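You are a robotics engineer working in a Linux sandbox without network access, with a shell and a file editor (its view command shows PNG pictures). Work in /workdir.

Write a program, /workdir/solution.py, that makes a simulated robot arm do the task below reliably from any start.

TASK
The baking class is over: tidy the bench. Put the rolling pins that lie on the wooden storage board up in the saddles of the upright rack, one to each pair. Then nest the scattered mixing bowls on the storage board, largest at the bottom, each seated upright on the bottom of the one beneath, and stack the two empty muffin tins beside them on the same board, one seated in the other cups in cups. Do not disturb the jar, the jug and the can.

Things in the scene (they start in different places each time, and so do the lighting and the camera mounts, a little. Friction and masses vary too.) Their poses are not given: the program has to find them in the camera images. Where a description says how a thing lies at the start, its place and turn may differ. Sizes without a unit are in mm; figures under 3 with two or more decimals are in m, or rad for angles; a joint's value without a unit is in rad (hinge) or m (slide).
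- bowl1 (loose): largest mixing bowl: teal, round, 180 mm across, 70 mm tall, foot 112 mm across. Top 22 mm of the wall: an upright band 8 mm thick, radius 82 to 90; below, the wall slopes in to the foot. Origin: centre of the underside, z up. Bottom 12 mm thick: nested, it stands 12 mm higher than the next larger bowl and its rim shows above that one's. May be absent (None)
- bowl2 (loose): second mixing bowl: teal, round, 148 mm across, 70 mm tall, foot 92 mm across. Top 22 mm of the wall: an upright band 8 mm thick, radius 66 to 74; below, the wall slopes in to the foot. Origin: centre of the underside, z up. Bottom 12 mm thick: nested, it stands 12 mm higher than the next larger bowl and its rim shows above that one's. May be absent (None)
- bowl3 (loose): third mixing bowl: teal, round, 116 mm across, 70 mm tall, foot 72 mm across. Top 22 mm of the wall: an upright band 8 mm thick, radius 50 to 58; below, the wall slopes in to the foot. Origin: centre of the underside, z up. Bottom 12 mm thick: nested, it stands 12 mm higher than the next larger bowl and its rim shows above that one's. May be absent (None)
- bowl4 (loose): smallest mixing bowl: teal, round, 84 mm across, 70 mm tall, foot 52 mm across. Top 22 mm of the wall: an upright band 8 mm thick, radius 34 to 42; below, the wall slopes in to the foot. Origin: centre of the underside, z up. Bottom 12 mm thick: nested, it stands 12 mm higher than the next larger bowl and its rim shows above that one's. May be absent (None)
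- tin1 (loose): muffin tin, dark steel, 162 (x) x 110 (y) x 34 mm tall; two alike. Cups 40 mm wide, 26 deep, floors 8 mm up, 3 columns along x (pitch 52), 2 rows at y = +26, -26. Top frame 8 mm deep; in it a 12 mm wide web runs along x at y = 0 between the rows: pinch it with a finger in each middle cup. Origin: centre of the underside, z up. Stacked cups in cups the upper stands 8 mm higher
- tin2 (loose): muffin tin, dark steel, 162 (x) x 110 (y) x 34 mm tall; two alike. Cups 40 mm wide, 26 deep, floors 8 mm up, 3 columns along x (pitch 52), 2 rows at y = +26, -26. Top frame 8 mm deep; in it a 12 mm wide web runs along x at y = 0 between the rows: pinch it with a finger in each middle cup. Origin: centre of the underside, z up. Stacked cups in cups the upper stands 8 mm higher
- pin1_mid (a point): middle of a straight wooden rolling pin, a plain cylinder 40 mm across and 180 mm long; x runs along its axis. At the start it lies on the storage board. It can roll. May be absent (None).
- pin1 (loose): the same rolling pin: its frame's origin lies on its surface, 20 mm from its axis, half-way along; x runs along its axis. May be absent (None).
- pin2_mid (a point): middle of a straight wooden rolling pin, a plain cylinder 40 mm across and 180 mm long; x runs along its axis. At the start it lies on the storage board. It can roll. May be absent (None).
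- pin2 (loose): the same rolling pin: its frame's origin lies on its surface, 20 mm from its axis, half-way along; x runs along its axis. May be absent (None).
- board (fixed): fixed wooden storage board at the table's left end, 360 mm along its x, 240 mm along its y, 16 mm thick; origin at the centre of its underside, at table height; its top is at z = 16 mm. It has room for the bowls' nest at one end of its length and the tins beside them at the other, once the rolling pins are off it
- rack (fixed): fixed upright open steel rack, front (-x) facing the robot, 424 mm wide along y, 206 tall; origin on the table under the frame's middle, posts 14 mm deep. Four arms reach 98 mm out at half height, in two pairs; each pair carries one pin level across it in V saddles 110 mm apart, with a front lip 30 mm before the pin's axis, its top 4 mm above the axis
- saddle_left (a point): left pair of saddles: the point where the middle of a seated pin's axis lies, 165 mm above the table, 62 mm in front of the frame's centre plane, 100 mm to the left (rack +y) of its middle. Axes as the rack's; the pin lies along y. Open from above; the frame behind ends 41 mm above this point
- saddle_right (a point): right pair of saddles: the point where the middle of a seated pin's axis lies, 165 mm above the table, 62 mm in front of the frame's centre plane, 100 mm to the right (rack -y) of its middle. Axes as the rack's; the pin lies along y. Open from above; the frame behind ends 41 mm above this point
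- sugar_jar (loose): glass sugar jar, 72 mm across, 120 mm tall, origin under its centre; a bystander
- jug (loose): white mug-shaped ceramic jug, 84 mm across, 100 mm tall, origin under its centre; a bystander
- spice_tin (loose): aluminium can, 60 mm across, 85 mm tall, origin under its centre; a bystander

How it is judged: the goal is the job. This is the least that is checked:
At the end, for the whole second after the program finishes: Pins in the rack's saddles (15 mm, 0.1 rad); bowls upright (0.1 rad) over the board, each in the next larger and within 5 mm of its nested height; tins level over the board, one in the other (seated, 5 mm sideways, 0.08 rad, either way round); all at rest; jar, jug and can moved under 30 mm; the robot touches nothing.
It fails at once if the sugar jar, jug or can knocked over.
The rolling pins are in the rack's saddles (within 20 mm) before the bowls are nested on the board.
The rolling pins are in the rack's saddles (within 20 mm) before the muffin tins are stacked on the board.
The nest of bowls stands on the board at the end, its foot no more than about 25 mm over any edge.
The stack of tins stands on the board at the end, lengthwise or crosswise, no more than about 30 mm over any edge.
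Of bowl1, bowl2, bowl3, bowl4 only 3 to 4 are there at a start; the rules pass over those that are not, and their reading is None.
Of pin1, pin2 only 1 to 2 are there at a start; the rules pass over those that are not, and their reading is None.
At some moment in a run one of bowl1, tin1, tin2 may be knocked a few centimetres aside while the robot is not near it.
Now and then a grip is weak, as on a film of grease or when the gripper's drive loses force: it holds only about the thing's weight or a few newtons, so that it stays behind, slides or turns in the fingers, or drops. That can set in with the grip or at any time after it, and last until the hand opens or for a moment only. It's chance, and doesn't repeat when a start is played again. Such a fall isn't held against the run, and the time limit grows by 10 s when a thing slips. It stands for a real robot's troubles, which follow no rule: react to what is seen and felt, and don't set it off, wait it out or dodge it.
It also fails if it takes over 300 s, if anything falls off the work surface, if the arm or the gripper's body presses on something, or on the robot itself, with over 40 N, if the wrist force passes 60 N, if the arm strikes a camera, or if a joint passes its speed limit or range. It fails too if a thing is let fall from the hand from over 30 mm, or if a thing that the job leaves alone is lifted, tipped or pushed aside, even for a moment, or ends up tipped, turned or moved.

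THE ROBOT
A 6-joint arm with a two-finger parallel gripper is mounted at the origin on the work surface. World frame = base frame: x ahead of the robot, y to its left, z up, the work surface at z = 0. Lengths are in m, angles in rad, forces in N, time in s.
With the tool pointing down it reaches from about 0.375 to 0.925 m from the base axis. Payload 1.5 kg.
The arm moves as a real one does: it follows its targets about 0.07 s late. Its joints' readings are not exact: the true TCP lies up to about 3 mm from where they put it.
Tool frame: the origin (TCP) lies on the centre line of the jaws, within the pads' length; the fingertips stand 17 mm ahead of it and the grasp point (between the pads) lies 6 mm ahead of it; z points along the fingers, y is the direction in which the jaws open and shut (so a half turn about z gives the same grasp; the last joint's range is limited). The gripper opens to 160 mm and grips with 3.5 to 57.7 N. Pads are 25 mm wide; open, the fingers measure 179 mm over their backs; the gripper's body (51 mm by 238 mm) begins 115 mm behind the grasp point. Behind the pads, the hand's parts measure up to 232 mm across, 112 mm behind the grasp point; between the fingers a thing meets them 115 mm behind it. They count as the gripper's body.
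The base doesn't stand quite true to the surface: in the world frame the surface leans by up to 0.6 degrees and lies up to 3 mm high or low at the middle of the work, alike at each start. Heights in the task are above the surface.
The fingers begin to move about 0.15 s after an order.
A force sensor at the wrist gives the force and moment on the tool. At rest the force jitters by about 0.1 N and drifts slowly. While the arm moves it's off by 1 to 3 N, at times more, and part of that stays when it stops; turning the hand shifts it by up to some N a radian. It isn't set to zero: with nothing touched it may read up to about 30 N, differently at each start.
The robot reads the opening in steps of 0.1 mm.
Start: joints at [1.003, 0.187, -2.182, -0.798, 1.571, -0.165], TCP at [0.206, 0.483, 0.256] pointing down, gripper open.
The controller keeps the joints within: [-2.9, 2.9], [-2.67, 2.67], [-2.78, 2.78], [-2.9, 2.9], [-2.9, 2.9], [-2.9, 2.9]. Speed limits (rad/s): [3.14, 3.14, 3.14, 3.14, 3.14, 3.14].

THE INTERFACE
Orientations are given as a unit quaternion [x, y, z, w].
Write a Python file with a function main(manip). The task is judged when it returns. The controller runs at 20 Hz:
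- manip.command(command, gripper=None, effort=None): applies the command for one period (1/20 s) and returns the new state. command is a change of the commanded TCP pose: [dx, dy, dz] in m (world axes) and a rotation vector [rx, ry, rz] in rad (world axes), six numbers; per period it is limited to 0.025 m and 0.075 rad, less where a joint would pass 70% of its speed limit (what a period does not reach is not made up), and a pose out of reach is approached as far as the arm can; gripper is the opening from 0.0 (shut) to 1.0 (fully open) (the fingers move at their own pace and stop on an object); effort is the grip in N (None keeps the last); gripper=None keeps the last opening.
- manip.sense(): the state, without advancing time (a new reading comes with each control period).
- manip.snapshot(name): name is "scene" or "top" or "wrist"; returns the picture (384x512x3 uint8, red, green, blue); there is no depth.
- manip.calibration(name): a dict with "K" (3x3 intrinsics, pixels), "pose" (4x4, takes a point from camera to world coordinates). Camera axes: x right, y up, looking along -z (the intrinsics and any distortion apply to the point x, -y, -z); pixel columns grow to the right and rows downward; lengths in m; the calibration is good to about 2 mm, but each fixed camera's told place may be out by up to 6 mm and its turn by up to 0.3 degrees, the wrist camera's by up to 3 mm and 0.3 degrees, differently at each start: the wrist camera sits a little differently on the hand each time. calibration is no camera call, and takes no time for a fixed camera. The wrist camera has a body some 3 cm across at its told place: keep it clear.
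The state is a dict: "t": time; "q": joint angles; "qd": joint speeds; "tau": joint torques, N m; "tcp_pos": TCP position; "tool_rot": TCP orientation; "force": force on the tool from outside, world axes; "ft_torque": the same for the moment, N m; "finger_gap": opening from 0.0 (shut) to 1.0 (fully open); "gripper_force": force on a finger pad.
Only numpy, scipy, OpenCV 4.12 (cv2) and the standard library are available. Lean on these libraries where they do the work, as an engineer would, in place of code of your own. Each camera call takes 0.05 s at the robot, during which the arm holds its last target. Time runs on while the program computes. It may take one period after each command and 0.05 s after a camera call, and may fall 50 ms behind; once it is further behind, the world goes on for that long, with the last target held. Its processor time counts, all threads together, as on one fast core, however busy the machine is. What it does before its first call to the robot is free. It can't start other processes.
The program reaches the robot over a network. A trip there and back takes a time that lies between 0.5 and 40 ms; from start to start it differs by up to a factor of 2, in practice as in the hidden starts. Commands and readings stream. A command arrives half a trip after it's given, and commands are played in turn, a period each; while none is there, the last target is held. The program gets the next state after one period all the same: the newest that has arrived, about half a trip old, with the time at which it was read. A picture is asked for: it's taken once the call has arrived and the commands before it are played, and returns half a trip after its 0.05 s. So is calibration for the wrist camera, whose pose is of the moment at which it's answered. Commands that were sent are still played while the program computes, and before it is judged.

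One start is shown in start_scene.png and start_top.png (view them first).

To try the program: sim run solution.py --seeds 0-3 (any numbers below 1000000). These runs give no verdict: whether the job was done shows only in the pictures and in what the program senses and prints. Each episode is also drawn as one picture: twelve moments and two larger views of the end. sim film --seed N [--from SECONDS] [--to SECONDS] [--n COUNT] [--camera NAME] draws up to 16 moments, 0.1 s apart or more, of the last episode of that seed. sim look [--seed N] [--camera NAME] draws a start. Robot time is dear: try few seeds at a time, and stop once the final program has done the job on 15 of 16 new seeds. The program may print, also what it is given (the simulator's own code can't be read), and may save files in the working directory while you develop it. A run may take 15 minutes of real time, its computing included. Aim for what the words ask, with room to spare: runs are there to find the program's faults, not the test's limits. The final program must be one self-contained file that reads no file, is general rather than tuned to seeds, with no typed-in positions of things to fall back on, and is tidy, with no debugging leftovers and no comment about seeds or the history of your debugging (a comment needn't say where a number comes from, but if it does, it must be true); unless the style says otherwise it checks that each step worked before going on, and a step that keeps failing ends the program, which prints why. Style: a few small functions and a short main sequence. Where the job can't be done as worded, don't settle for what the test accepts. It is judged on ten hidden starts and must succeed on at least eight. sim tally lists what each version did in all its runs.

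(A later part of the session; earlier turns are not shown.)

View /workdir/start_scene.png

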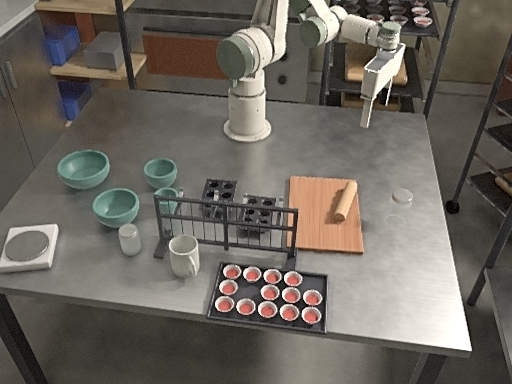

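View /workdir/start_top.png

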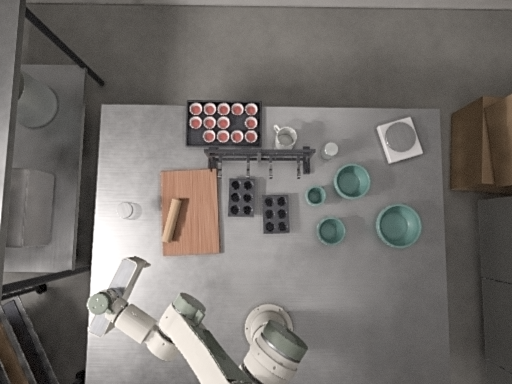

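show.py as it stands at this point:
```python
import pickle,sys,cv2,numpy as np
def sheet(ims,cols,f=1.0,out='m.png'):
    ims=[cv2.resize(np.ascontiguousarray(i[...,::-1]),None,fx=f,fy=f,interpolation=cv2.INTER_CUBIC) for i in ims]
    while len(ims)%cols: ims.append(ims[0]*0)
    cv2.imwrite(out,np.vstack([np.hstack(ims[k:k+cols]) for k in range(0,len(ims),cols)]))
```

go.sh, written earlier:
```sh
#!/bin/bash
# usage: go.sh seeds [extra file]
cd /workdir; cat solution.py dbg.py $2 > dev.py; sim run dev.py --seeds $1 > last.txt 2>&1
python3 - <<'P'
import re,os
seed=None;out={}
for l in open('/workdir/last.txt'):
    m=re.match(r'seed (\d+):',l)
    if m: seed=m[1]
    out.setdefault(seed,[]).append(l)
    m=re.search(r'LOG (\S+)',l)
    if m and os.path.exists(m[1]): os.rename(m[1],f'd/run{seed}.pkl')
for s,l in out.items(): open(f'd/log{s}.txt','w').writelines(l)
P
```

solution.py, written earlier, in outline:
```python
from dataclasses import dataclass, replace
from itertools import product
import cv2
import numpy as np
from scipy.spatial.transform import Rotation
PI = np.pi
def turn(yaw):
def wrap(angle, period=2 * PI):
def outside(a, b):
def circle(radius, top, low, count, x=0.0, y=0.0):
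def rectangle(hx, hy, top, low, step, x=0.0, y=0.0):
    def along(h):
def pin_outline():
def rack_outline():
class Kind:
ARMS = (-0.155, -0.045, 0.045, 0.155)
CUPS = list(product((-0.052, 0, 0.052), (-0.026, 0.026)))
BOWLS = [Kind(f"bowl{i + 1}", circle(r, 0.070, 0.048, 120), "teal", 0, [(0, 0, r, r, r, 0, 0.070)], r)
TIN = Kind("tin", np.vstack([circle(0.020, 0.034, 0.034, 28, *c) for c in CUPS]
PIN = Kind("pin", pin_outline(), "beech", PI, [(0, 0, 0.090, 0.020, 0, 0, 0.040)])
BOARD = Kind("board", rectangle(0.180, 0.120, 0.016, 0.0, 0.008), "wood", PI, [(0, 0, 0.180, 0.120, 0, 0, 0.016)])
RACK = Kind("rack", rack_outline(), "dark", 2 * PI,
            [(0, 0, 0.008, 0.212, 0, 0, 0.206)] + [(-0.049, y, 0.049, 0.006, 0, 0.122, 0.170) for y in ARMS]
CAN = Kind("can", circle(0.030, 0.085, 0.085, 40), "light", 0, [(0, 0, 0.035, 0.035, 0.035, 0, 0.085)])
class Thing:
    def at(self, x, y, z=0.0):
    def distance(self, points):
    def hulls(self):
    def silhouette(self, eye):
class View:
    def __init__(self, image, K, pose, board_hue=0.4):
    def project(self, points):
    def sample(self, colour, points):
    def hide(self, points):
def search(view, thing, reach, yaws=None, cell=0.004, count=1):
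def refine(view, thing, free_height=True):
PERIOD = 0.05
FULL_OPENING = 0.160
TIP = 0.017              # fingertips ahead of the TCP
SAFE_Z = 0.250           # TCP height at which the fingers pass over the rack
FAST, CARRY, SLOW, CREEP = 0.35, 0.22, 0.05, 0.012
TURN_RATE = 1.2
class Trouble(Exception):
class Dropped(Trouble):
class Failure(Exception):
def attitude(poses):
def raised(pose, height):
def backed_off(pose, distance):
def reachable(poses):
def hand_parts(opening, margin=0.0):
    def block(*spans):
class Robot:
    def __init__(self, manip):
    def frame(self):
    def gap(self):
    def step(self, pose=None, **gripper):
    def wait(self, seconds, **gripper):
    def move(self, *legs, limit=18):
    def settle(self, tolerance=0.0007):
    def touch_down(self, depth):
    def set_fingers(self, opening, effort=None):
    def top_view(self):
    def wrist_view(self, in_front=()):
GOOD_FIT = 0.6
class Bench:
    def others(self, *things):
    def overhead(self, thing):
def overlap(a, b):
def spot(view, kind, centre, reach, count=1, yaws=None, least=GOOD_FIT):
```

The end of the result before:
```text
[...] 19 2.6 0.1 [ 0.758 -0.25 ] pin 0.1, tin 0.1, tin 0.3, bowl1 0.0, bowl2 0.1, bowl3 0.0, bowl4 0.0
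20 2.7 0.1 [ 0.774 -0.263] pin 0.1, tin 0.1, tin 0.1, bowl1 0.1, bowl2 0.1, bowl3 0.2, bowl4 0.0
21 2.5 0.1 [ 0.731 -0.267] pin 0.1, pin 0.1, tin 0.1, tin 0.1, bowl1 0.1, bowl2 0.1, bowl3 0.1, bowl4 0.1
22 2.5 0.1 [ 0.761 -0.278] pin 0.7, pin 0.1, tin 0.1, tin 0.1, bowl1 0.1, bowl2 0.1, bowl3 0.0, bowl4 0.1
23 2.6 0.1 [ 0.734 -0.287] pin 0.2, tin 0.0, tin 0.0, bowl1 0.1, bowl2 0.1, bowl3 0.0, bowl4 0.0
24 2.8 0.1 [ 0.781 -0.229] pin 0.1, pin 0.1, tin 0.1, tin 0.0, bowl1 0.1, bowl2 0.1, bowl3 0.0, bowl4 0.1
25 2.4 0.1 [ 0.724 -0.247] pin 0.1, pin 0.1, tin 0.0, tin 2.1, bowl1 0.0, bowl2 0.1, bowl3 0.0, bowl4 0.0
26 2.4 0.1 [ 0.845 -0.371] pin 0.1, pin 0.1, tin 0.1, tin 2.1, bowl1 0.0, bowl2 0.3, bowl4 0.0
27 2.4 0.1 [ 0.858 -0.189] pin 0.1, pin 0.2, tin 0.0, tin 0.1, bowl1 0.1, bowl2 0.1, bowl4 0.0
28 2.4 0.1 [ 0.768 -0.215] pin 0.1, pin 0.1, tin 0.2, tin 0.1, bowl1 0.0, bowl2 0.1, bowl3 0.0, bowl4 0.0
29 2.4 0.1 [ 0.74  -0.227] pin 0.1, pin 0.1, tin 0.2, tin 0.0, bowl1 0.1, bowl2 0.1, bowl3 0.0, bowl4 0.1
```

```bash
cd /workdir; ./go.sh 2; cat last.txt
```

```text
seed 2: ran (129.92 s, 3.47 s of it while the program computed)
  peaks (forces smoothed over 0.04 s; joint_speed as a share of its limit): {'wrist_N': 21.36, 'joint_speed': 0.49}
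  printed:
       0.0    v0 board [489.1 349.7   0. ] yaw -0.002 s 1.00 d [1.1 1.7 0. ]
       0.0    v0 rack [722.5  43.9   0. ] yaw 0.004 s 0.70 d [2.5 3.9 0. ]
       0.0    v1 pin [418.5 328.4  16. ] yaw 0.311 s 1.00 d [-2.6 -1.2  0. ]
       0.0    v1 tin [475.1 123.6   0. ] yaw 3.152 s 0.85 d [ 0.4 -1.3  0. ]
       0.0    v1 tin [468.6 -29.4   0. ] yaw 3.051 s 0.93 d [-2.1 -2.3  0. ]
       0.0    v1 bowl1 [ 627.1 -369.     0. ] yaw 0.000 s 1.00 d [ 3.1 -1.   0. ]
       0.0    v1 bowl2 [ 413.  -395.9    0. ] yaw 0.000 s 1.00 d [ 1.  -3.9  0. ]
       0.0    v1 bowl3 [ 445. -188.    0.] yaw 0.000 s 1.00 d [ 1. -0.  0.]
       0.0    v1 bowl4 [ 597.9 -167.     0. ] yaw 0.000 s 1.00 d [1.9 1.  0. ]
       0.0 read_layout ['can [ 718.2 -238.     0. ] yaw 0.000 s 0.79'] cpu 3.51
       4.8    v2 board [487.6 349.4  -5.9] yaw 0.008 s 1.00 d [ 1.5 -0.3 -5.9]
       8.2    v3 board [483.3 353.2  -6.8] yaw 0.008 s 1.00 d [ 0.1  0.5 -6.8]
      13.1 calibrate mount [  72.8   -7.4 -185.2] board board [485.5 351.3  -2.9] yaw 0.008 s 1.00 cpu 0.29
      14.7    v4 rack [714.7  46.4   0. ] yaw 0.020 s 0.48 d [ 1.2 -0.4  0. ]
      14.7 choose_grip pin [418.5 328.4  39. ] yaw 0.31 lean 0.00 open 66 cost 0.10 cpu 0.00
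      16.4    v5 pin [415.6 326.8  12.6] yaw 0.320 s 0.98 d [ 0.   1.3 -3.4]
      16.4 choose_grip pin [415.6 326.8  35.6] yaw 0.32 lean 0.00 open 66 cost 0.04 cpu 0.00
      20.6 pick_up gap 39.2 F 40.0 cpu 0.08
      21.4    v6 pin [414.2 326.9  28.6] yaw 0.324 s 0.83 d [-1.7  0.2  3.6]
      21.4 plan_route [[416, 327, 213, 18], [651, 147, 213, 91], [651, 147, 210, 91]] cpu 0.07
      25.0    v7 pin [651.1 145.2 193. ] yaw 1.585 s 0.83 d [-0.1  0.2  5.5]
      28.2 put_down miss -1.0 cpu 0.05
      30.3    v8 pin [652.1 145.4 146.9] yaw 1.589 s 0.98 d [1.3 0.2 2.9]
      30.3 choose_grip tin [475.1 123.6  31. ] yaw 0.01 lean -0.00 open 42 cost 0.34 cpu 0.00
      30.3 choose_grip tin [468.6 -29.4  31. ] yaw -0.09 lean -0.00 open 42 cost 0.34 cpu 0.00
      30.3 choose_grip tin [468.6 -29.4  31. ] yaw -0.09 lean -0.00 open 42 cost 0.34 cpu 0.00
      32.6    v9 tin [464.7 -28.7   0.5] yaw 3.064 s 0.93 d [-0.9 -2.2  0.5]
      32.6 choose_grip tin [464.7 -28.7  31.5] yaw -0.08 lean -0.00 open 42 cost 0.00 cpu 0.00
      36.8 pick_up gap 11.7 F 40.0 cpu 0.09
      37.6    v10 tin [465.  -28.   13.5] yaw 3.061 s 0.97 d [-0.1  1.   0.6]
      37.6 plan_route [[465, -29, 83, -4], [500, 75, 83, -4], [582, 352, 83, -89], [582, 352, 62, -89]] cpu 0.41
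      41.4    v11 tin [583.8 352.1  31.9] yaw 1.580 s 0.94 d [-0.1  0.1  0.7]
      44.0 put_down miss 1.2 cpu 0.05
      46.4    v12 tin [584.1 352.4  12.4] yaw 1.580 s 0.93 d [ 0.7 -2.6 -1.9]
      46.4 choose_grip tin [475.1 123.6  31. ] yaw 0.01 lean -0.00 open 42 cost 0.34 cpu 0.01
      48.6    v13 tin [471.2 124.8  -1. ] yaw 3.165 s 0.92 d [-0.9 -1.8 -1. ]
      48.6 choose_grip tin [471.2 124.8  30. ] yaw 0.02 lean -0.00 open 42 cost 0.03 cpu 0.01
      52.8 pick_up gap 11.7 F 40.0 cpu 0.08
      53.7    v14 tin [471.3 125.6  12.5] yaw 3.162 s 0.94 d [-0.2  0.9  1.2]
      53.7 plan_route [[471, 125, 63, 1], [460, 300, 63, -89], [458, 351, 63, -89], [458, 351, 92, -89]] cpu 0.11
      57.0    v15 tin [459.1 350.1  62.1] yaw 1.579 s 0.85 d [ 0.1 -0.   1.1]
      57.2    v16 tin [524.1 292.4  12.4] yaw 0.901 s 0.00 d [0. 0. 0.]
      57.2 tin: its base is not where it was
      57.2 plan_route [[458, 351, 92, -89], [459, 100, 92, -89], [459, 100, 63, -89]] cpu 0.18
      62.4 put_down miss -0.9 cpu 0.04
      63.7 choose_grip tin [460.  100.   30.1] yaw -1.56 lean -0.00 open 42 cost 0.18 cpu 0.01
      64.9    v17 tin [433.1  82.3  -3.3] yaw 1.581 s 0.65 d [-8.9  0.3 -2.4]
      64.9    v17 tin [432.6 134.   -3.4] yaw 1.581 s 0.91 d [-0.4  1.  -2.6]
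      64.9 choose_grip tin [432.6 134.   27.6] yaw -1.56 lean -0.00 open 42 cost 0.19 cpu 0.00
      66.0    v18 tin [433.  132.8  -2.3] yaw 1.583 s 0.85 d [ 0.5 -1.1  1.1]
      66.0 choose_grip tin [433.  132.8  28.7] yaw -1.56 lean -0.00 open 42 cost 0.19 cpu 0.00
      70.3 pick_up gap 11.7 F 40.0 cpu 0.09
      71.1    v19 tin [434.4 133.3  12.5] yaw 1.581 s 0.98 d [1.  0.7 2.3]
      71.1 plan_route [[433, 133, 63, -89], [458, 350, 63, -89], [458, 350, 92, -89]] cpu 0.08
      74.0    v20 tin [458.9 350.5  63. ] yaw 1.577 s 0.85 d [0.1 0.  2.1]
      74.1    v21 tin [524.1 292.4  12.4] yaw 0.901 s 0.00 d [0. 0. 0.]
      74.1 tin: its base is not where it was
      74.1 plan_route [[458, 350, 92, -89], [459, 99, 92, -89], [459, 99, 63, -89]] cpu 0.14
      79.3 put_down miss -2.0 cpu 0.05
      80.6 choose_grip tin [460. 100.  29.] yaw -1.56 lean -0.00 open 42 cost 0.18 cpu 0.01
      81.8    v22 tin [460.8  99.3  -1.4] yaw 1.581 s 0.91 d [ 0.8 -0.7  0.6]
      81.8 choose_grip tin [460.8  99.3  29.6] yaw -1.56 lean -0.00 open 42 cost 0.18 cpu 0.00
      86.0 pick_up gap 11.7 F 40.0 cpu 0.08
      86.8    v23 tin [462.3  99.7  12.8] yaw 1.578 s 0.98 d [1.1 0.6 1.8]
      86.8 plan_route [[461, 99, 63, -89], [458, 350, 63, -89], [458, 350, 92, -89]] cpu 0.12
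      89.8    v24 tin [459.  350.4  62.8] yaw 1.578 s 0.85 d [0.1 0.  1.9]
      89.9    v25 tin [524.1 292.4  12.4] yaw 0.901 s 0.00 d [0. 0. 0.]
      89.9 tin: its base is not where it was
      89.9 plan_route [[458, 350, 92, -89], [459, 99, 92, -89], [459, 99, 63, -89]] cpu 0.15
      95.3 put_down miss -1.5 cpu 0.07
      96.6 choose_grip tin [460.  100.   29.5] yaw -1.56 lean -0.00 open 42 cost 0.18 cpu 0.01
      97.8    v26 tin [460.8  99.3  -1.3] yaw 1.581 s 0.91 d [-2.2 -0.7  0.2]
      97.8 choose_grip tin [460.8  99.3  29.7] yaw -1.56 lean -0.00 open 42 cost 0.18 cpu 0.00
     102.0 pick_up gap 11.7 F 40.0 cpu 0.10
     102.9    v27 tin [462.3  99.8  12.8] yaw 1.579 s 0.98 d [1.1 0.7 1.7]
     102.9 plan_route [[461, 99, 63, -89], [458, 350, 63, -89], [458, 350, 92, -89]] cpu 0.15
     105.8    v28 tin [458.9 350.4  62.7] yaw 1.579 s 0.84 d [0.1 0.1 1.8]
     105.9    v29 tin [524.1 292.4  12.4] yaw 0.901 s 0.00 d [0. 0. 0.]
     105.9 tin: its base is not where it was
     105.9 plan_route [[458, 350, 92, -89], [459, 99, 92, -89], [459, 99, 63, -89]] cpu 0.14
     111.2 put_down miss -1.3 cpu 0.05
     112.6 choose_grip tin [460.  100.   29.7] yaw -1.56 lean -0.00 open 42 cost 0.18 cpu 0.00
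     113.8    v30 tin [460.8  99.3  -1.5] yaw 1.582 s 0.93 d [ 0.8 -0.7 -0.2]
     113.8 choose_grip tin [460.8  99.3  29.5] yaw -1.56 lean -0.00 open 42 cost 0.18 cpu 0.00
     118.0 pick_up gap 11.7 F 40.0 cpu 0.09
     118.8    v31 tin [462.3  99.7  12.8] yaw 1.579 s 0.98 d [1.1 0.7 1.9]
     118.8 plan_route [[461, 99, 63, -89], [458, 350, 63, -89], [458, 350, 92, -89]] cpu 0.13
     121.8    v32 tin [458.9 350.4  62.8] yaw 1.578 s 0.83 d [0.1 0.1 1.9]
     121.9    v33 tin [524.1 292.4  12.4] yaw 0.901 s 0.00 d [0. 0. 0.]
     121.9 tin: its base is not where it was
     121.9 plan_route [[458, 350, 92, -89], [459, 99, 92, -89], [459, 99, 63, -89]] cpu 0.13
     127.2 put_down miss -1.6 cpu 0.04
     128.4 Stopped: the tin could not be put away: it does not come to rest in its place
     128.4 LOG d/r_224984704963.pkl
seed 2 drawn, picture: /workdir/pics/film_33_2.png
1 run
```

```bash
cd /workdir; cat > vw.py <<'E'
import sys,pickle
from solution import *
from show import sheet
KINDS={k.name:k for k in BOWLS+[TIN,PIN,BOARD,RACK,CAN]}
def load(s): return pickle.load(open(f'd/run{s}.pkl','rb'))
def mk(d):
    v=View(d['im'],d['K'],d['pose'],d['hue']);v.valid=d['valid'].astype(np.float32);return v
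def pic(d,i,f=1.3):
    v=mk(d);im=d['im'].copy();im[d['valid']==0]=im[d['valid']==0]//2+np.array([0,0,60],np.uint8)
    im=cv2.resize(im,None,fx=f,fy=f,interpolation=cv2.INTER_CUBIC)
    for n,p,y,s in d['fits'][-8:]:
        if n in KINDS:
          for u in v.project(Thing(KINDS[n],p,y).silhouette(v.eye)[0]): cv2.circle(im,tuple(np.rint((u+.5)*f-.5).astype(int).tolist()),1,(255,255,0) if s>.6 else (255,0,0),-1)
    cv2.putText(im,'v%d t%.1f'%(i,d['t']),(5,20),0,.6,(255,0,255),2);return im
if __name__=='__main__':
    L=load(sys.argv[1]);ids=[int(x) for x in sys.argv[2].split(',')]
    sheet([pic(L['views'][i],i) for i in ids],min(3,len(ids)))
E
python3 vw.py 2 2,4,6,7,8,10,12,15,17; sim film --seed 2 --from 61.5 --to 65 --n 12 --camera scene
```

View /workdir/m.png

```text
picture: /workdir/pics/part_0_2.png
```

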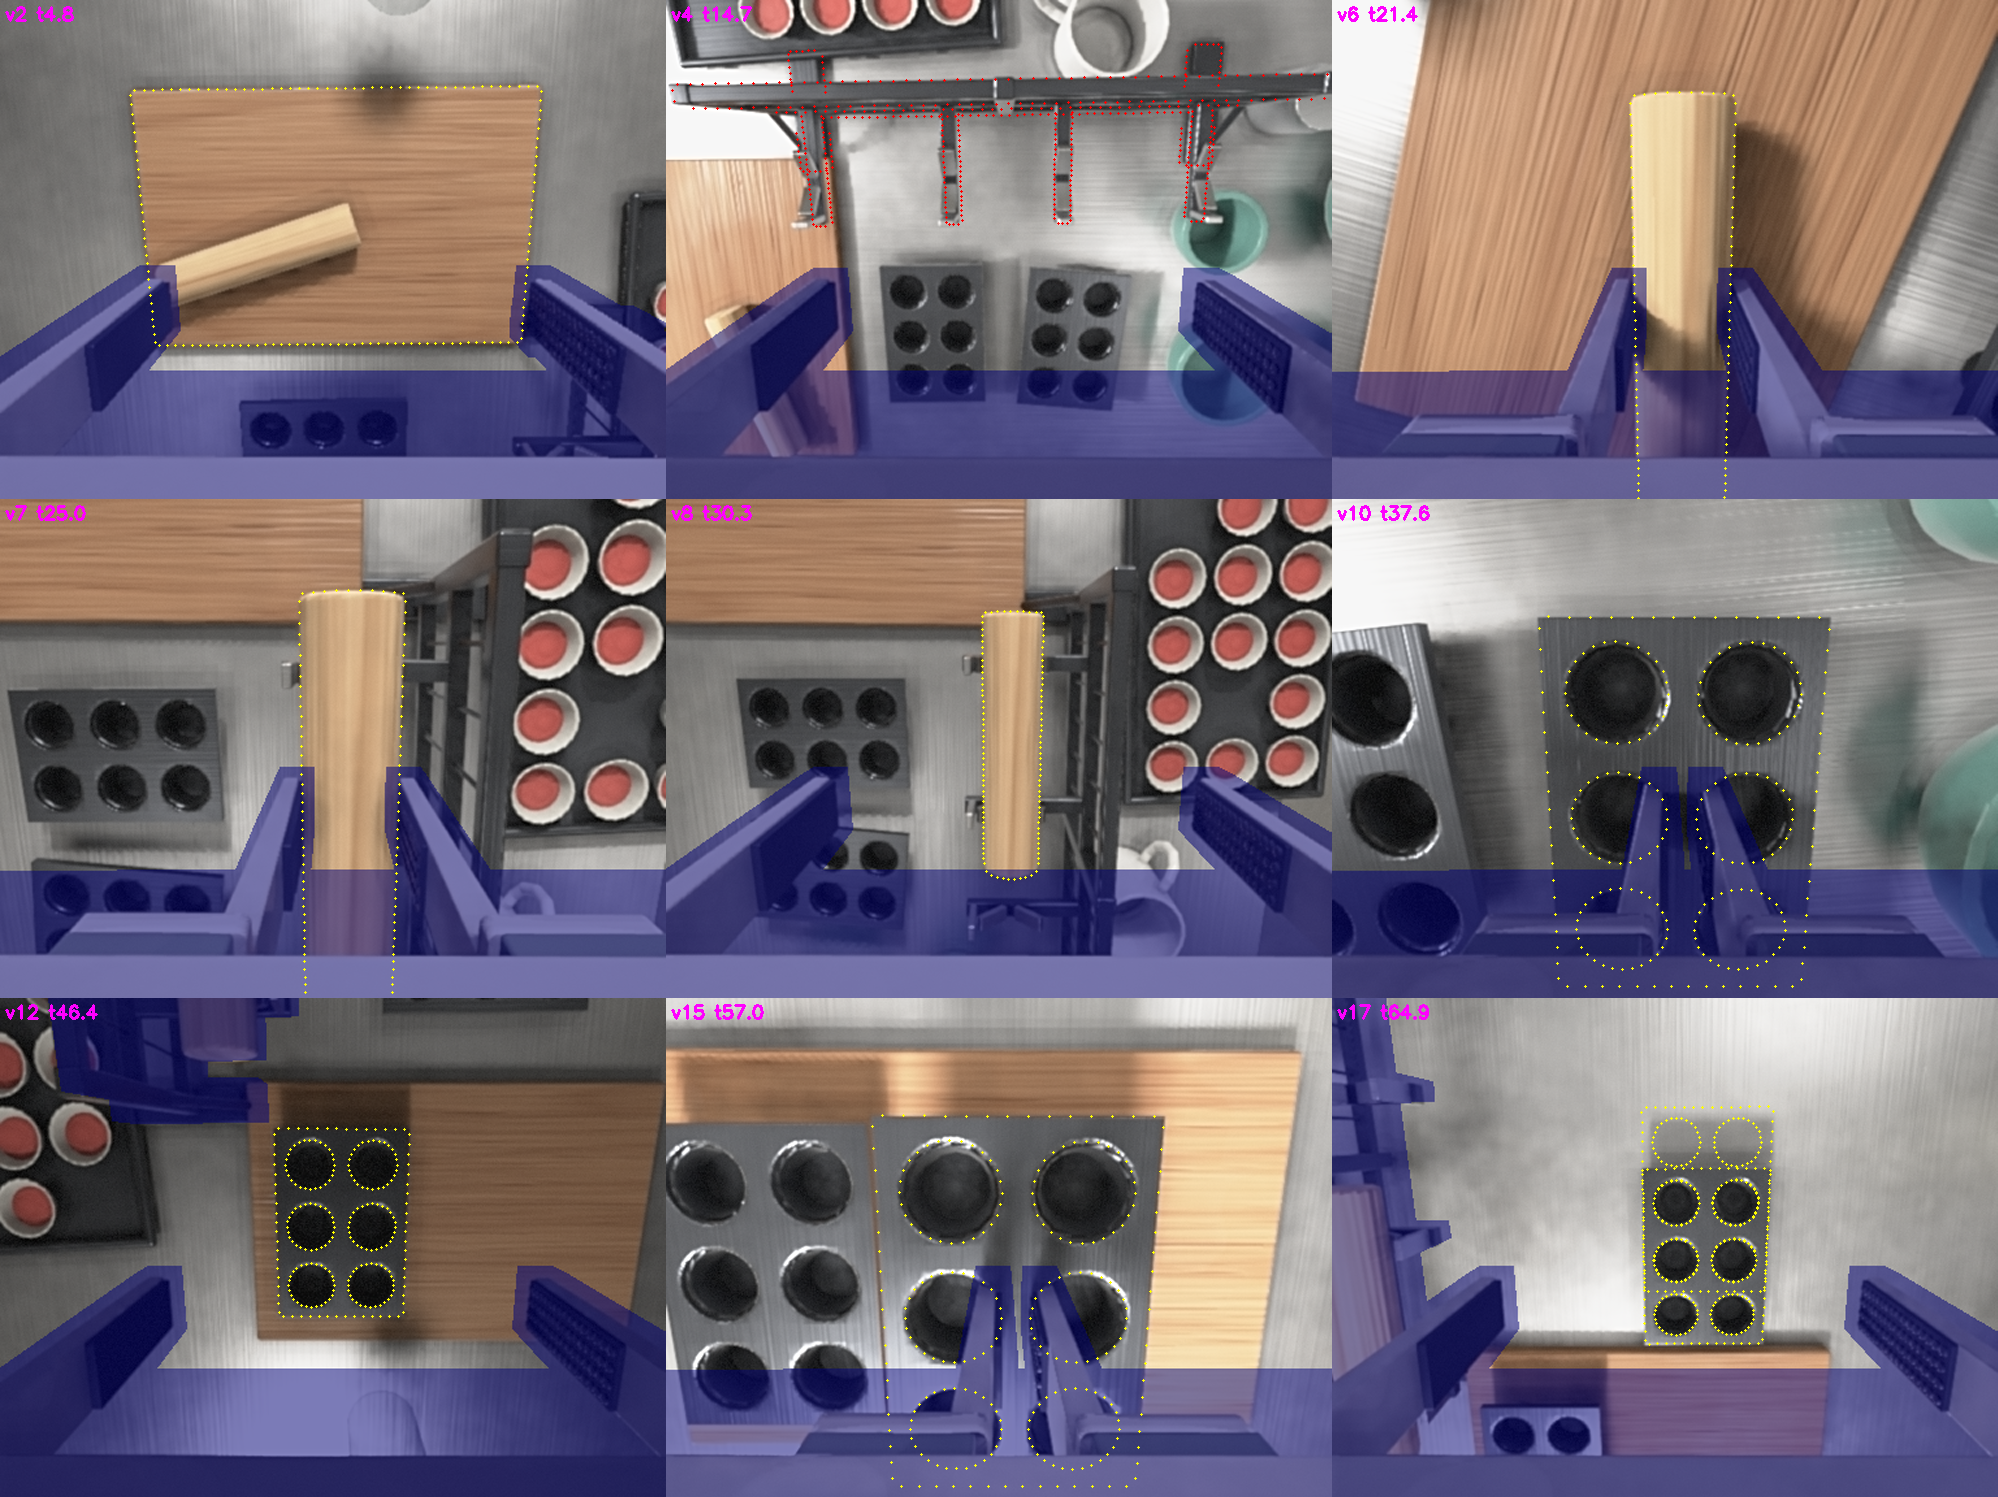

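```bash
cd /workdir; cat > tr.py <<'E'
import sys,pickle,numpy as np
np.set_printoptions(precision=1,suppress=True,linewidth=200)
L=pickle.load(open(f'd/run{sys.argv[1]}.pkl','rb'));a,b=map(float,sys.argv[2:4]);k=int(sys.argv[4]) if len(sys.argv)>4 else 1
for p,s,g in L['steps'][::k]:
    if a<=s['t']<=b: print('%.2f'%s['t'],p[:3]*1000,'err',(s['tcp_pos']-p[:3])*1000,'F',s['force'],'M',s['ft_torque']*100,'gap %.1f gf %.1f'%(s['finger_gap']*160,s['gripper_force']),g or '')
E
python3 tr.py 2 11 12 ; python3 tr.py 2 34.6 37.6 2; python3 tr.py 2 42.6 43.8; python3 -c "
from vw import *
L=load(2);d=L['views'][4]
sheet([pic(d,4,3.8)[60:760],cv2.resize(d['im'],None,fx=3.8,fy=3.8,interpolation=cv2.INTER_CUBIC)[60:760]],1)"
```

View /workdir/m.png

View /workdir/pics/part_0_2.png

```text
11.02 [482.3 279.7  34.7] err [0.5 0.  1.1] F [ -1.9  -5.6 -18.2] M [30.8 -3.4 -1.6] gap 0.4 gf 0.0 
11.07 [482.3 279.7  34.6] err [ 0.4 -0.   0.7] F [ -2.   -5.7 -18.1] M [31.2 -3.  -2.4] gap 0.4 gf 0.0 
11.12 [482.3 279.7  34.6] err [ 0.4 -0.   0.5] F [ -1.9  -5.5 -18.2] M [31.1 -2.8 -1.6] gap 0.4 gf 0.0 
11.17 [482.3 279.7  34.6] err [0.5 0.  0.6] F [ -1.9  -5.5 -18. ] M [30.8 -3.1 -2.2] gap 0.4 gf 0.0 
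11.22 [482.3 279.7  34.6] err [0.6 0.1 0.7] F [ -1.8  -5.3 -17.9] M [32.3 -3.2 -2. ] gap 0.4 gf 0.0 
11.27 [482.3 279.7  34. ] err [0.6 0.  1.2] F [ -1.7  -5.6 -18.1] M [31.6 -3.3 -1. ] gap 0.4 gf 0.0 
11.32 [482.3 279.7  33.4] err [0.6 0.  1.8] F [ -1.9  -5.5 -17.8] M [30.9 -1.3 -2.1] gap 0.4 gf 0.0 
11.37 [482.3 279.7  32.8] err [0.8 0.1 2.1] F [ -1.6  -5.7 -17.6] M [32.  -4.9 -1.8] gap 0.4 gf 0.0 
11.42 [482.3 279.7  32.2] err [ 0.6 -0.1  1.9] F [ -1.5  -5.4 -17.8] M [30.8 -2.9 -1.9] gap 0.4 gf 0.0 
11.47 [482.3 279.7  31.6] err [ 0.3 -0.2  1.5] F [ -1.8  -5.6 -18.2] M [30.9 -3.4 -1.7] gap 0.4 gf 0.0 
11.52 [482.3 279.7  31. ] err [ 0.2 -0.2  1.3] F [ -1.7  -5.6 -18.3] M [31.3 -3.5 -2.2] gap 0.4 gf 0.0 
11.57 [482.3 279.7  30.4] err [ 0.2 -0.3  1.2] F [ -1.8  -5.6 -18.2] M [31.  -3.4 -1.2] gap 0.4 gf 0.0 
11.62 [482.3 279.7  29.8] err [ 0.2 -0.2  1.2] F [ -1.7  -5.3 -18.3] M [30.7 -3.1 -1.5] gap 0.4 gf 0.0 
11.67 [482.3 279.7  29.2] err [ 0.2 -0.2  1.2] F [ -1.8  -5.5 -18.1] M [30.9 -3.7 -1.8] gap 0.4 gf 0.0 
11.72 [482.3 279.7  28.6] err [ 0.2 -0.2  1.4] F [-6.5 -7.2 -8.5] M [-14.6 114.5  -4.3] gap 0.4 gf 4.8 
11.77 [482.3 279.7  30.1] err [ 0.3 -0.2 -0.1] F [-11.9  -9.1   0.1] M [-73.6 242.4  -8. ] gap 0.4 gf 9.0 
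11.82 [482.3 279.7  30.1] err [ 0.3 -0.2 -0.2] F [-12.8  -9.8   1.1] M [-84.5 268.9  -8.1] gap 0.4 gf 9.5 
11.87 [482.3 279.7  30.6] err [ 0.3 -0.2 -0.5] F [-8.1 -7.8 -8.7] M [-32.2 159.2  -7.3] gap 0.4 gf 4.5 
11.92 [482.3 279.7  31.7] err [ 0.2 -0.2 -1.6] F [ -5.   -6.4 -14.1] M [ 2.7 75.1 -4. ] gap 0.4 gf 1.9 
11.97 [482.3 279.7  33.7] err [ 0.3 -0.3 -3.5] F [ -1.9  -5.2 -18.2] M [32.3 -1.2 -1.2] gap 0.4 gf 0.0 
34.62 [464.7 -28.7  76.5] err [ 0.9 -0.3  0.9] F [ -2.   -5.3 -18.2] M [30.7 -4.6 -0.8] gap 42.5 gf 0.0 
34.73 [464.7 -28.7  76.5] err [ 0.6 -0.2  0.5] F [ -1.7  -5.5 -18.1] M [30.  -4.3 -1.7] gap 42.5 gf 0.0 
34.83 [464.7 -28.7  75.9] err [ 0.5 -0.2  0.8] F [ -1.8  -5.4 -18.2] M [30.  -4.9 -0.9] gap 42.5 gf 0.0 
34.92 [464.7 -28.7  72.8] err [ 0.3 -0.1  3.3] F [ -2.2  -5.5 -18. ] M [31.4 -3.8 -1.5] gap 42.5 gf 0.0 
35.02 [464.7 -28.7  66.3] err [ 0.8 -0.2  7.2] F [ -2.1  -5.4 -17.5] M [30.5 -7.  -1.4] gap 42.5 gf 0.0 
35.12 [464.7 -28.7  59. ] err [ 0.1 -0.1  7.4] F [ -1.9  -5.4 -18.5] M [31.4 -5.9 -1.2] gap 42.5 gf 0.0 
35.23 [464.7 -28.7  53.9] err [-1.1  0.2  3.9] F [ -1.5  -5.5 -18.5] M [31.5 -5.1 -1.3] gap 42.5 gf 0.0 
35.33 [464.7 -28.7  50.6] err [-1.1  0.2  1.6] F [ -2.   -5.4 -18.6] M [31.  -5.  -1.8] gap 42.5 gf 0.0 
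35.42 [464.7 -28.7  47.6] err [-0.3  0.   2.1] F [ -2.2  -5.3 -18.1] M [30.5 -6.  -1.4] gap 42.5 gf 0.0 
35.52 [464.7 -28.7  44.7] err [ 0.3 -0.1  2.9] F [ -2.3  -5.1 -17.8] M [30.8 -6.2 -1.4] gap 42.5 gf 0.0 
35.62 [464.7 -28.7  41.7] err [ 0.4 -0.2  3.1] F [ -2.   -5.2 -18.2] M [30.7 -5.9 -1.8] gap 42.5 gf 0.0 
35.73 [464.7 -28.7  38.8] err [ 0.4 -0.1  3.1] F [ -1.9  -5.4 -18.3] M [30.2 -5.1 -1.1] gap 42.5 gf 0.0 
35.83 [464.7 -28.7  35.9] err [ 0.3 -0.1  2.9] F [ -1.6  -5.6 -17.8] M [30.5 -5.  -1. ] gap 42.5 gf 0.0 
35.92 [464.7 -28.7  33.4] err [ 0.3 -0.1  2.4] F [ -1.9  -5.5 -18.1] M [30.3 -5.6 -1.2] gap 42.5 gf 0.0 
36.02 [464.7 -28.7  31.9] err [ 0.1 -0.1  1.3] F [ -1.8  -5.2 -17.8] M [30.7 -4.9 -1.3] gap 42.5 gf 0.0 
36.12 [464.7 -28.7  31.5] err [ 0.  -0.1  0.2] F [ -2.   -5.3 -18.4] M [30.2 -5.6 -1.3] gap 42.5 gf 0.0 
36.23 [464.7 -28.7  31.5] err [ 0.2 -0.1 -0.1] F [ -2.1  -5.4 -18.2] M [31.1 -6.5 -2. ] gap 42.5 gf 0.0 
36.33 [464.7 -28.7  31.5] err [ 0.3 -0.1  0. ] F [ -2.1  -5.2 -18. ] M [30.4 -6.4 -1.8] gap 42.5 gf 0.0 {'gripper': 0.0, 'effort': 40}
36.42 [464.7 -28.7  31.5] err [ 0.3 -0.1  0. ] F [ -2.   -5.3 -18.1] M [30.4 -6.6 -1.7] gap 41.8 gf 0.0 {'gripper': 0.0, 'effort': 40}
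36.52 [464.7 -28.7  31.5] err [ 0.2 -0.2  0. ] F [ -2.1  -5.4 -18.1] M [29.9 -5.7 -1.7] gap 26.9 gf 0.0 
36.62 [464.7 -28.7  31.5] err [ 0.3 -0.2  0. ] F [ -2.1  -5.4 -18. ] M [35.3 -6.7 -1.2] gap 11.7 gf 40.0 
36.73 [464.7 -28.7  31.5] err [ 0.3 -0.2  0. ] F [ -2.2  -5.3 -18. ] M [35.3 -6.2 -2.5] gap 11.7 gf 40.0 
36.83 [464.7 -28.7  31.5] err [ 0.3 -0.2 -0. ] F [ -2.2  -5.1 -18. ] M [36.8 -5.7 -1.2] gap 11.7 gf 40.0 
36.92 [464.7 -28.7  32.2] err [ 0.3 -0.2 -0.8] F [ -2.   -5.2 -18.1] M [35.2 -7.1 -3. ] gap 11.7 gf 40.0 
37.02 [464.7 -28.7  34.6] err [-0.2 -0.3 -3. ] F [ -2.2  -5.3 -21.3] M [29.5 -2.2 -2.2] gap 11.7 gf 40.0 
37.12 [464.7 -28.7  38.4] err [ 0.  -0.3 -4.4] F [ -1.4  -5.4 -21.1] M [30.  -6.4 -1.5] gap 11.7 gf 40.0 
37.23 [464.7 -28.7  41.7] err [ 0.3 -0.3 -3.3] F [ -1.9  -5.5 -21.4] M [31.3 -4.5 -1.3] gap 11.7 gf 40.0 
37.33 [464.7 -28.7  43.2] err [ 0.7 -0.4 -0.7] F [ -1.7  -5.3 -20.3] M [30.7 -5.6 -1.4] gap 11.7 gf 40.0 
37.42 [464.7 -28.7  43.5] err [ 0.8 -0.4  0.6] F [ -2.   -5.2 -20.6] M [30.9 -6.3 -2. ] gap 11.7 gf 40.0 
42.60 [582.6 351.8  49.1] err [-0.3 -0.5 -0.6] F [ -3.   -4.1 -21.1] M [  0.2 -29.8   6.1] gap 11.7 gf 40.0 
42.65 [582.6 351.8  49.1] err [-0.1 -0.4 -0.4] F [ -3.1  -4.3 -20.9] M [  0.4 -28.8   7.5] gap 11.7 gf 40.0 
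42.70 [582.6 351.8  49.1] err [ 0.2 -0.3 -0.1] F [ -3.3  -4.4 -20.7] M [  0.3 -31.4   6.6] gap 11.7 gf 40.0 
42.75 [582.6 351.8  49.1] err [ 0.3 -0.2 -0.1] F [ -3.   -3.8 -20.8] M [  1.2 -31.    6.8] gap 11.7 gf 40.0 
42.80 [582.6 351.8  48.5] err [ 0.2 -0.3  0.4] F [ -3.2  -3.9 -20.9] M [ -1.7 -28.6   7.1] gap 11.7 gf 40.0 
42.85 [582.6 351.8  47.9] err [ 0.2 -0.3  1. ] F [ -3.3  -4.1 -21.1] M [ -1.  -28.5   6. ] gap 11.7 gf 40.0 
42.90 [582.6 351.8  47.3] err [ 0.5 -0.1  1.7] F [ -3.   -4.1 -20.6] M [ -0.7 -29.9   6.5] gap 11.7 gf 40.0 
42.95 [582.6 351.8  46.7] err [ 0.7 -0.   2.1] F [ -2.9  -4.2 -20.4] M [  1.9 -33.1   7. ] gap 11.7 gf 40.0 
43.00 [582.6 351.8  46.1] err [ 0.6 -0.1  1.9] F [ -3.1  -4.3 -20.7] M [ -0.5 -29.8   5.9] gap 11.7 gf 40.0 
43.05 [582.6 351.8  45.5] err [ 0.4 -0.2  1.5] F [ -2.9  -4.1 -20.8] M [ -0.9 -28.3   7.4] gap 11.7 gf 40.0 
43.10 [582.6 351.8  44.9] err [ 0.2 -0.3  1.3] F [ -3.4  -4.1 -20.6] M [ -0.2 -28.    6.1] gap 11.7 gf 40.0 
43.15 [582.6 351.8  44.3] err [ 0.2 -0.2  1.3] F [ -3.8  -3.9 -18.7] M [ -7.5 -19.7   4.1] gap 11.7 gf 40.0 
43.20 [582.6 351.8  43.7] err [ 0.7 -0.1  1.8] F [ -3.8  -4.2 -18. ] M [-13.1 -24.1   4.4] gap 11.7 gf 40.0 
43.25 [582.6 351.8  43.1] err [1.2 0.  2.2] F [ -4.4  -4.4 -16.3] M [-16.9 -16.7   4.3] gap 11.7 gf 40.0 
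43.30 [582.6 351.8  45.3] err [ 1.6  0.2 -0.1] F [ -4.9  -4.8 -13.5] M [-30.3  -0.9   4.7] gap 11.7 gf 40.0 
43.35 [582.6 351.8  45.8] err [ 1.8  0.3 -0.6] F [ -2.4  -3.7 -16.1] M [ -3.9 -56.9   5. ] gap 11.7 gf 40.0 
43.40 [582.6 351.8  45.8] err [ 1.4  0.  -0.5] F [ -2.3  -3.7 -18.2] M [ -3.8 -58.8  10.1] gap 11.7 gf 40.0 {'gripper': 0.265625, 'effort': None}
43.45 [582.6 351.8  45.8] err [ 0.9 -0.1 -0.2] F [ -3.   -3.9 -19.6] M [-11.7 -37.9   7.4] gap 11.7 gf 40.0 {'gripper': 0.265625, 'effort': None}
43.50 [582.6 351.8  45.8] err [ 0.8 -0.  -0.1] F [ -2.7  -3.7 -19.7] M [ -2.  -39.5   8.5] gap 11.7 gf 40.0 {'gripper': 0.265625, 'effort': None}
43.55 [582.6 351.8  45.8] err [ 0.6 -0.1 -0.2] F [ -3.   -4.3 -18.4] M [ -2.9 -28.6   5.4] gap 12.4 gf 0.0 {'gripper': 0.265625, 'effort': None}
43.60 [582.6 351.8  45.8] err [ 0.7 -0.   0. ] F [ -3.   -4.1 -17.9] M [ -1.4 -30.4   6.1] gap 18.5 gf 0.0 {'gripper': 0.265625, 'effort': None}
43.65 [582.6 351.8  45.8] err [0.7 0.  0.1] F [ -3.1  -3.9 -18.1] M [  0.1 -29.2   6.8] gap 27.3 gf 0.0 
43.70 [582.6 351.8  45.8] err [ 0.6 -0.   0.1] F [ -3.2  -4.  -18. ] M [  1.1 -28.8   6.7] gap 36.3 gf 0.0 
43.75 [582.6 351.8  45.8] err [ 0.5 -0.1  0.1] F [ -3.   -3.9 -17.9] M [  0.8 -28.3   5.8] gap 40.3 gf 0.0 
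43.80 [582.6 351.8  45.8] err [ 0.4 -0.1  0.1] F [ -2.9  -3.8 -18.1] M [  0.5 -29.5   6.5] gap 41.8 gf 0.0
```

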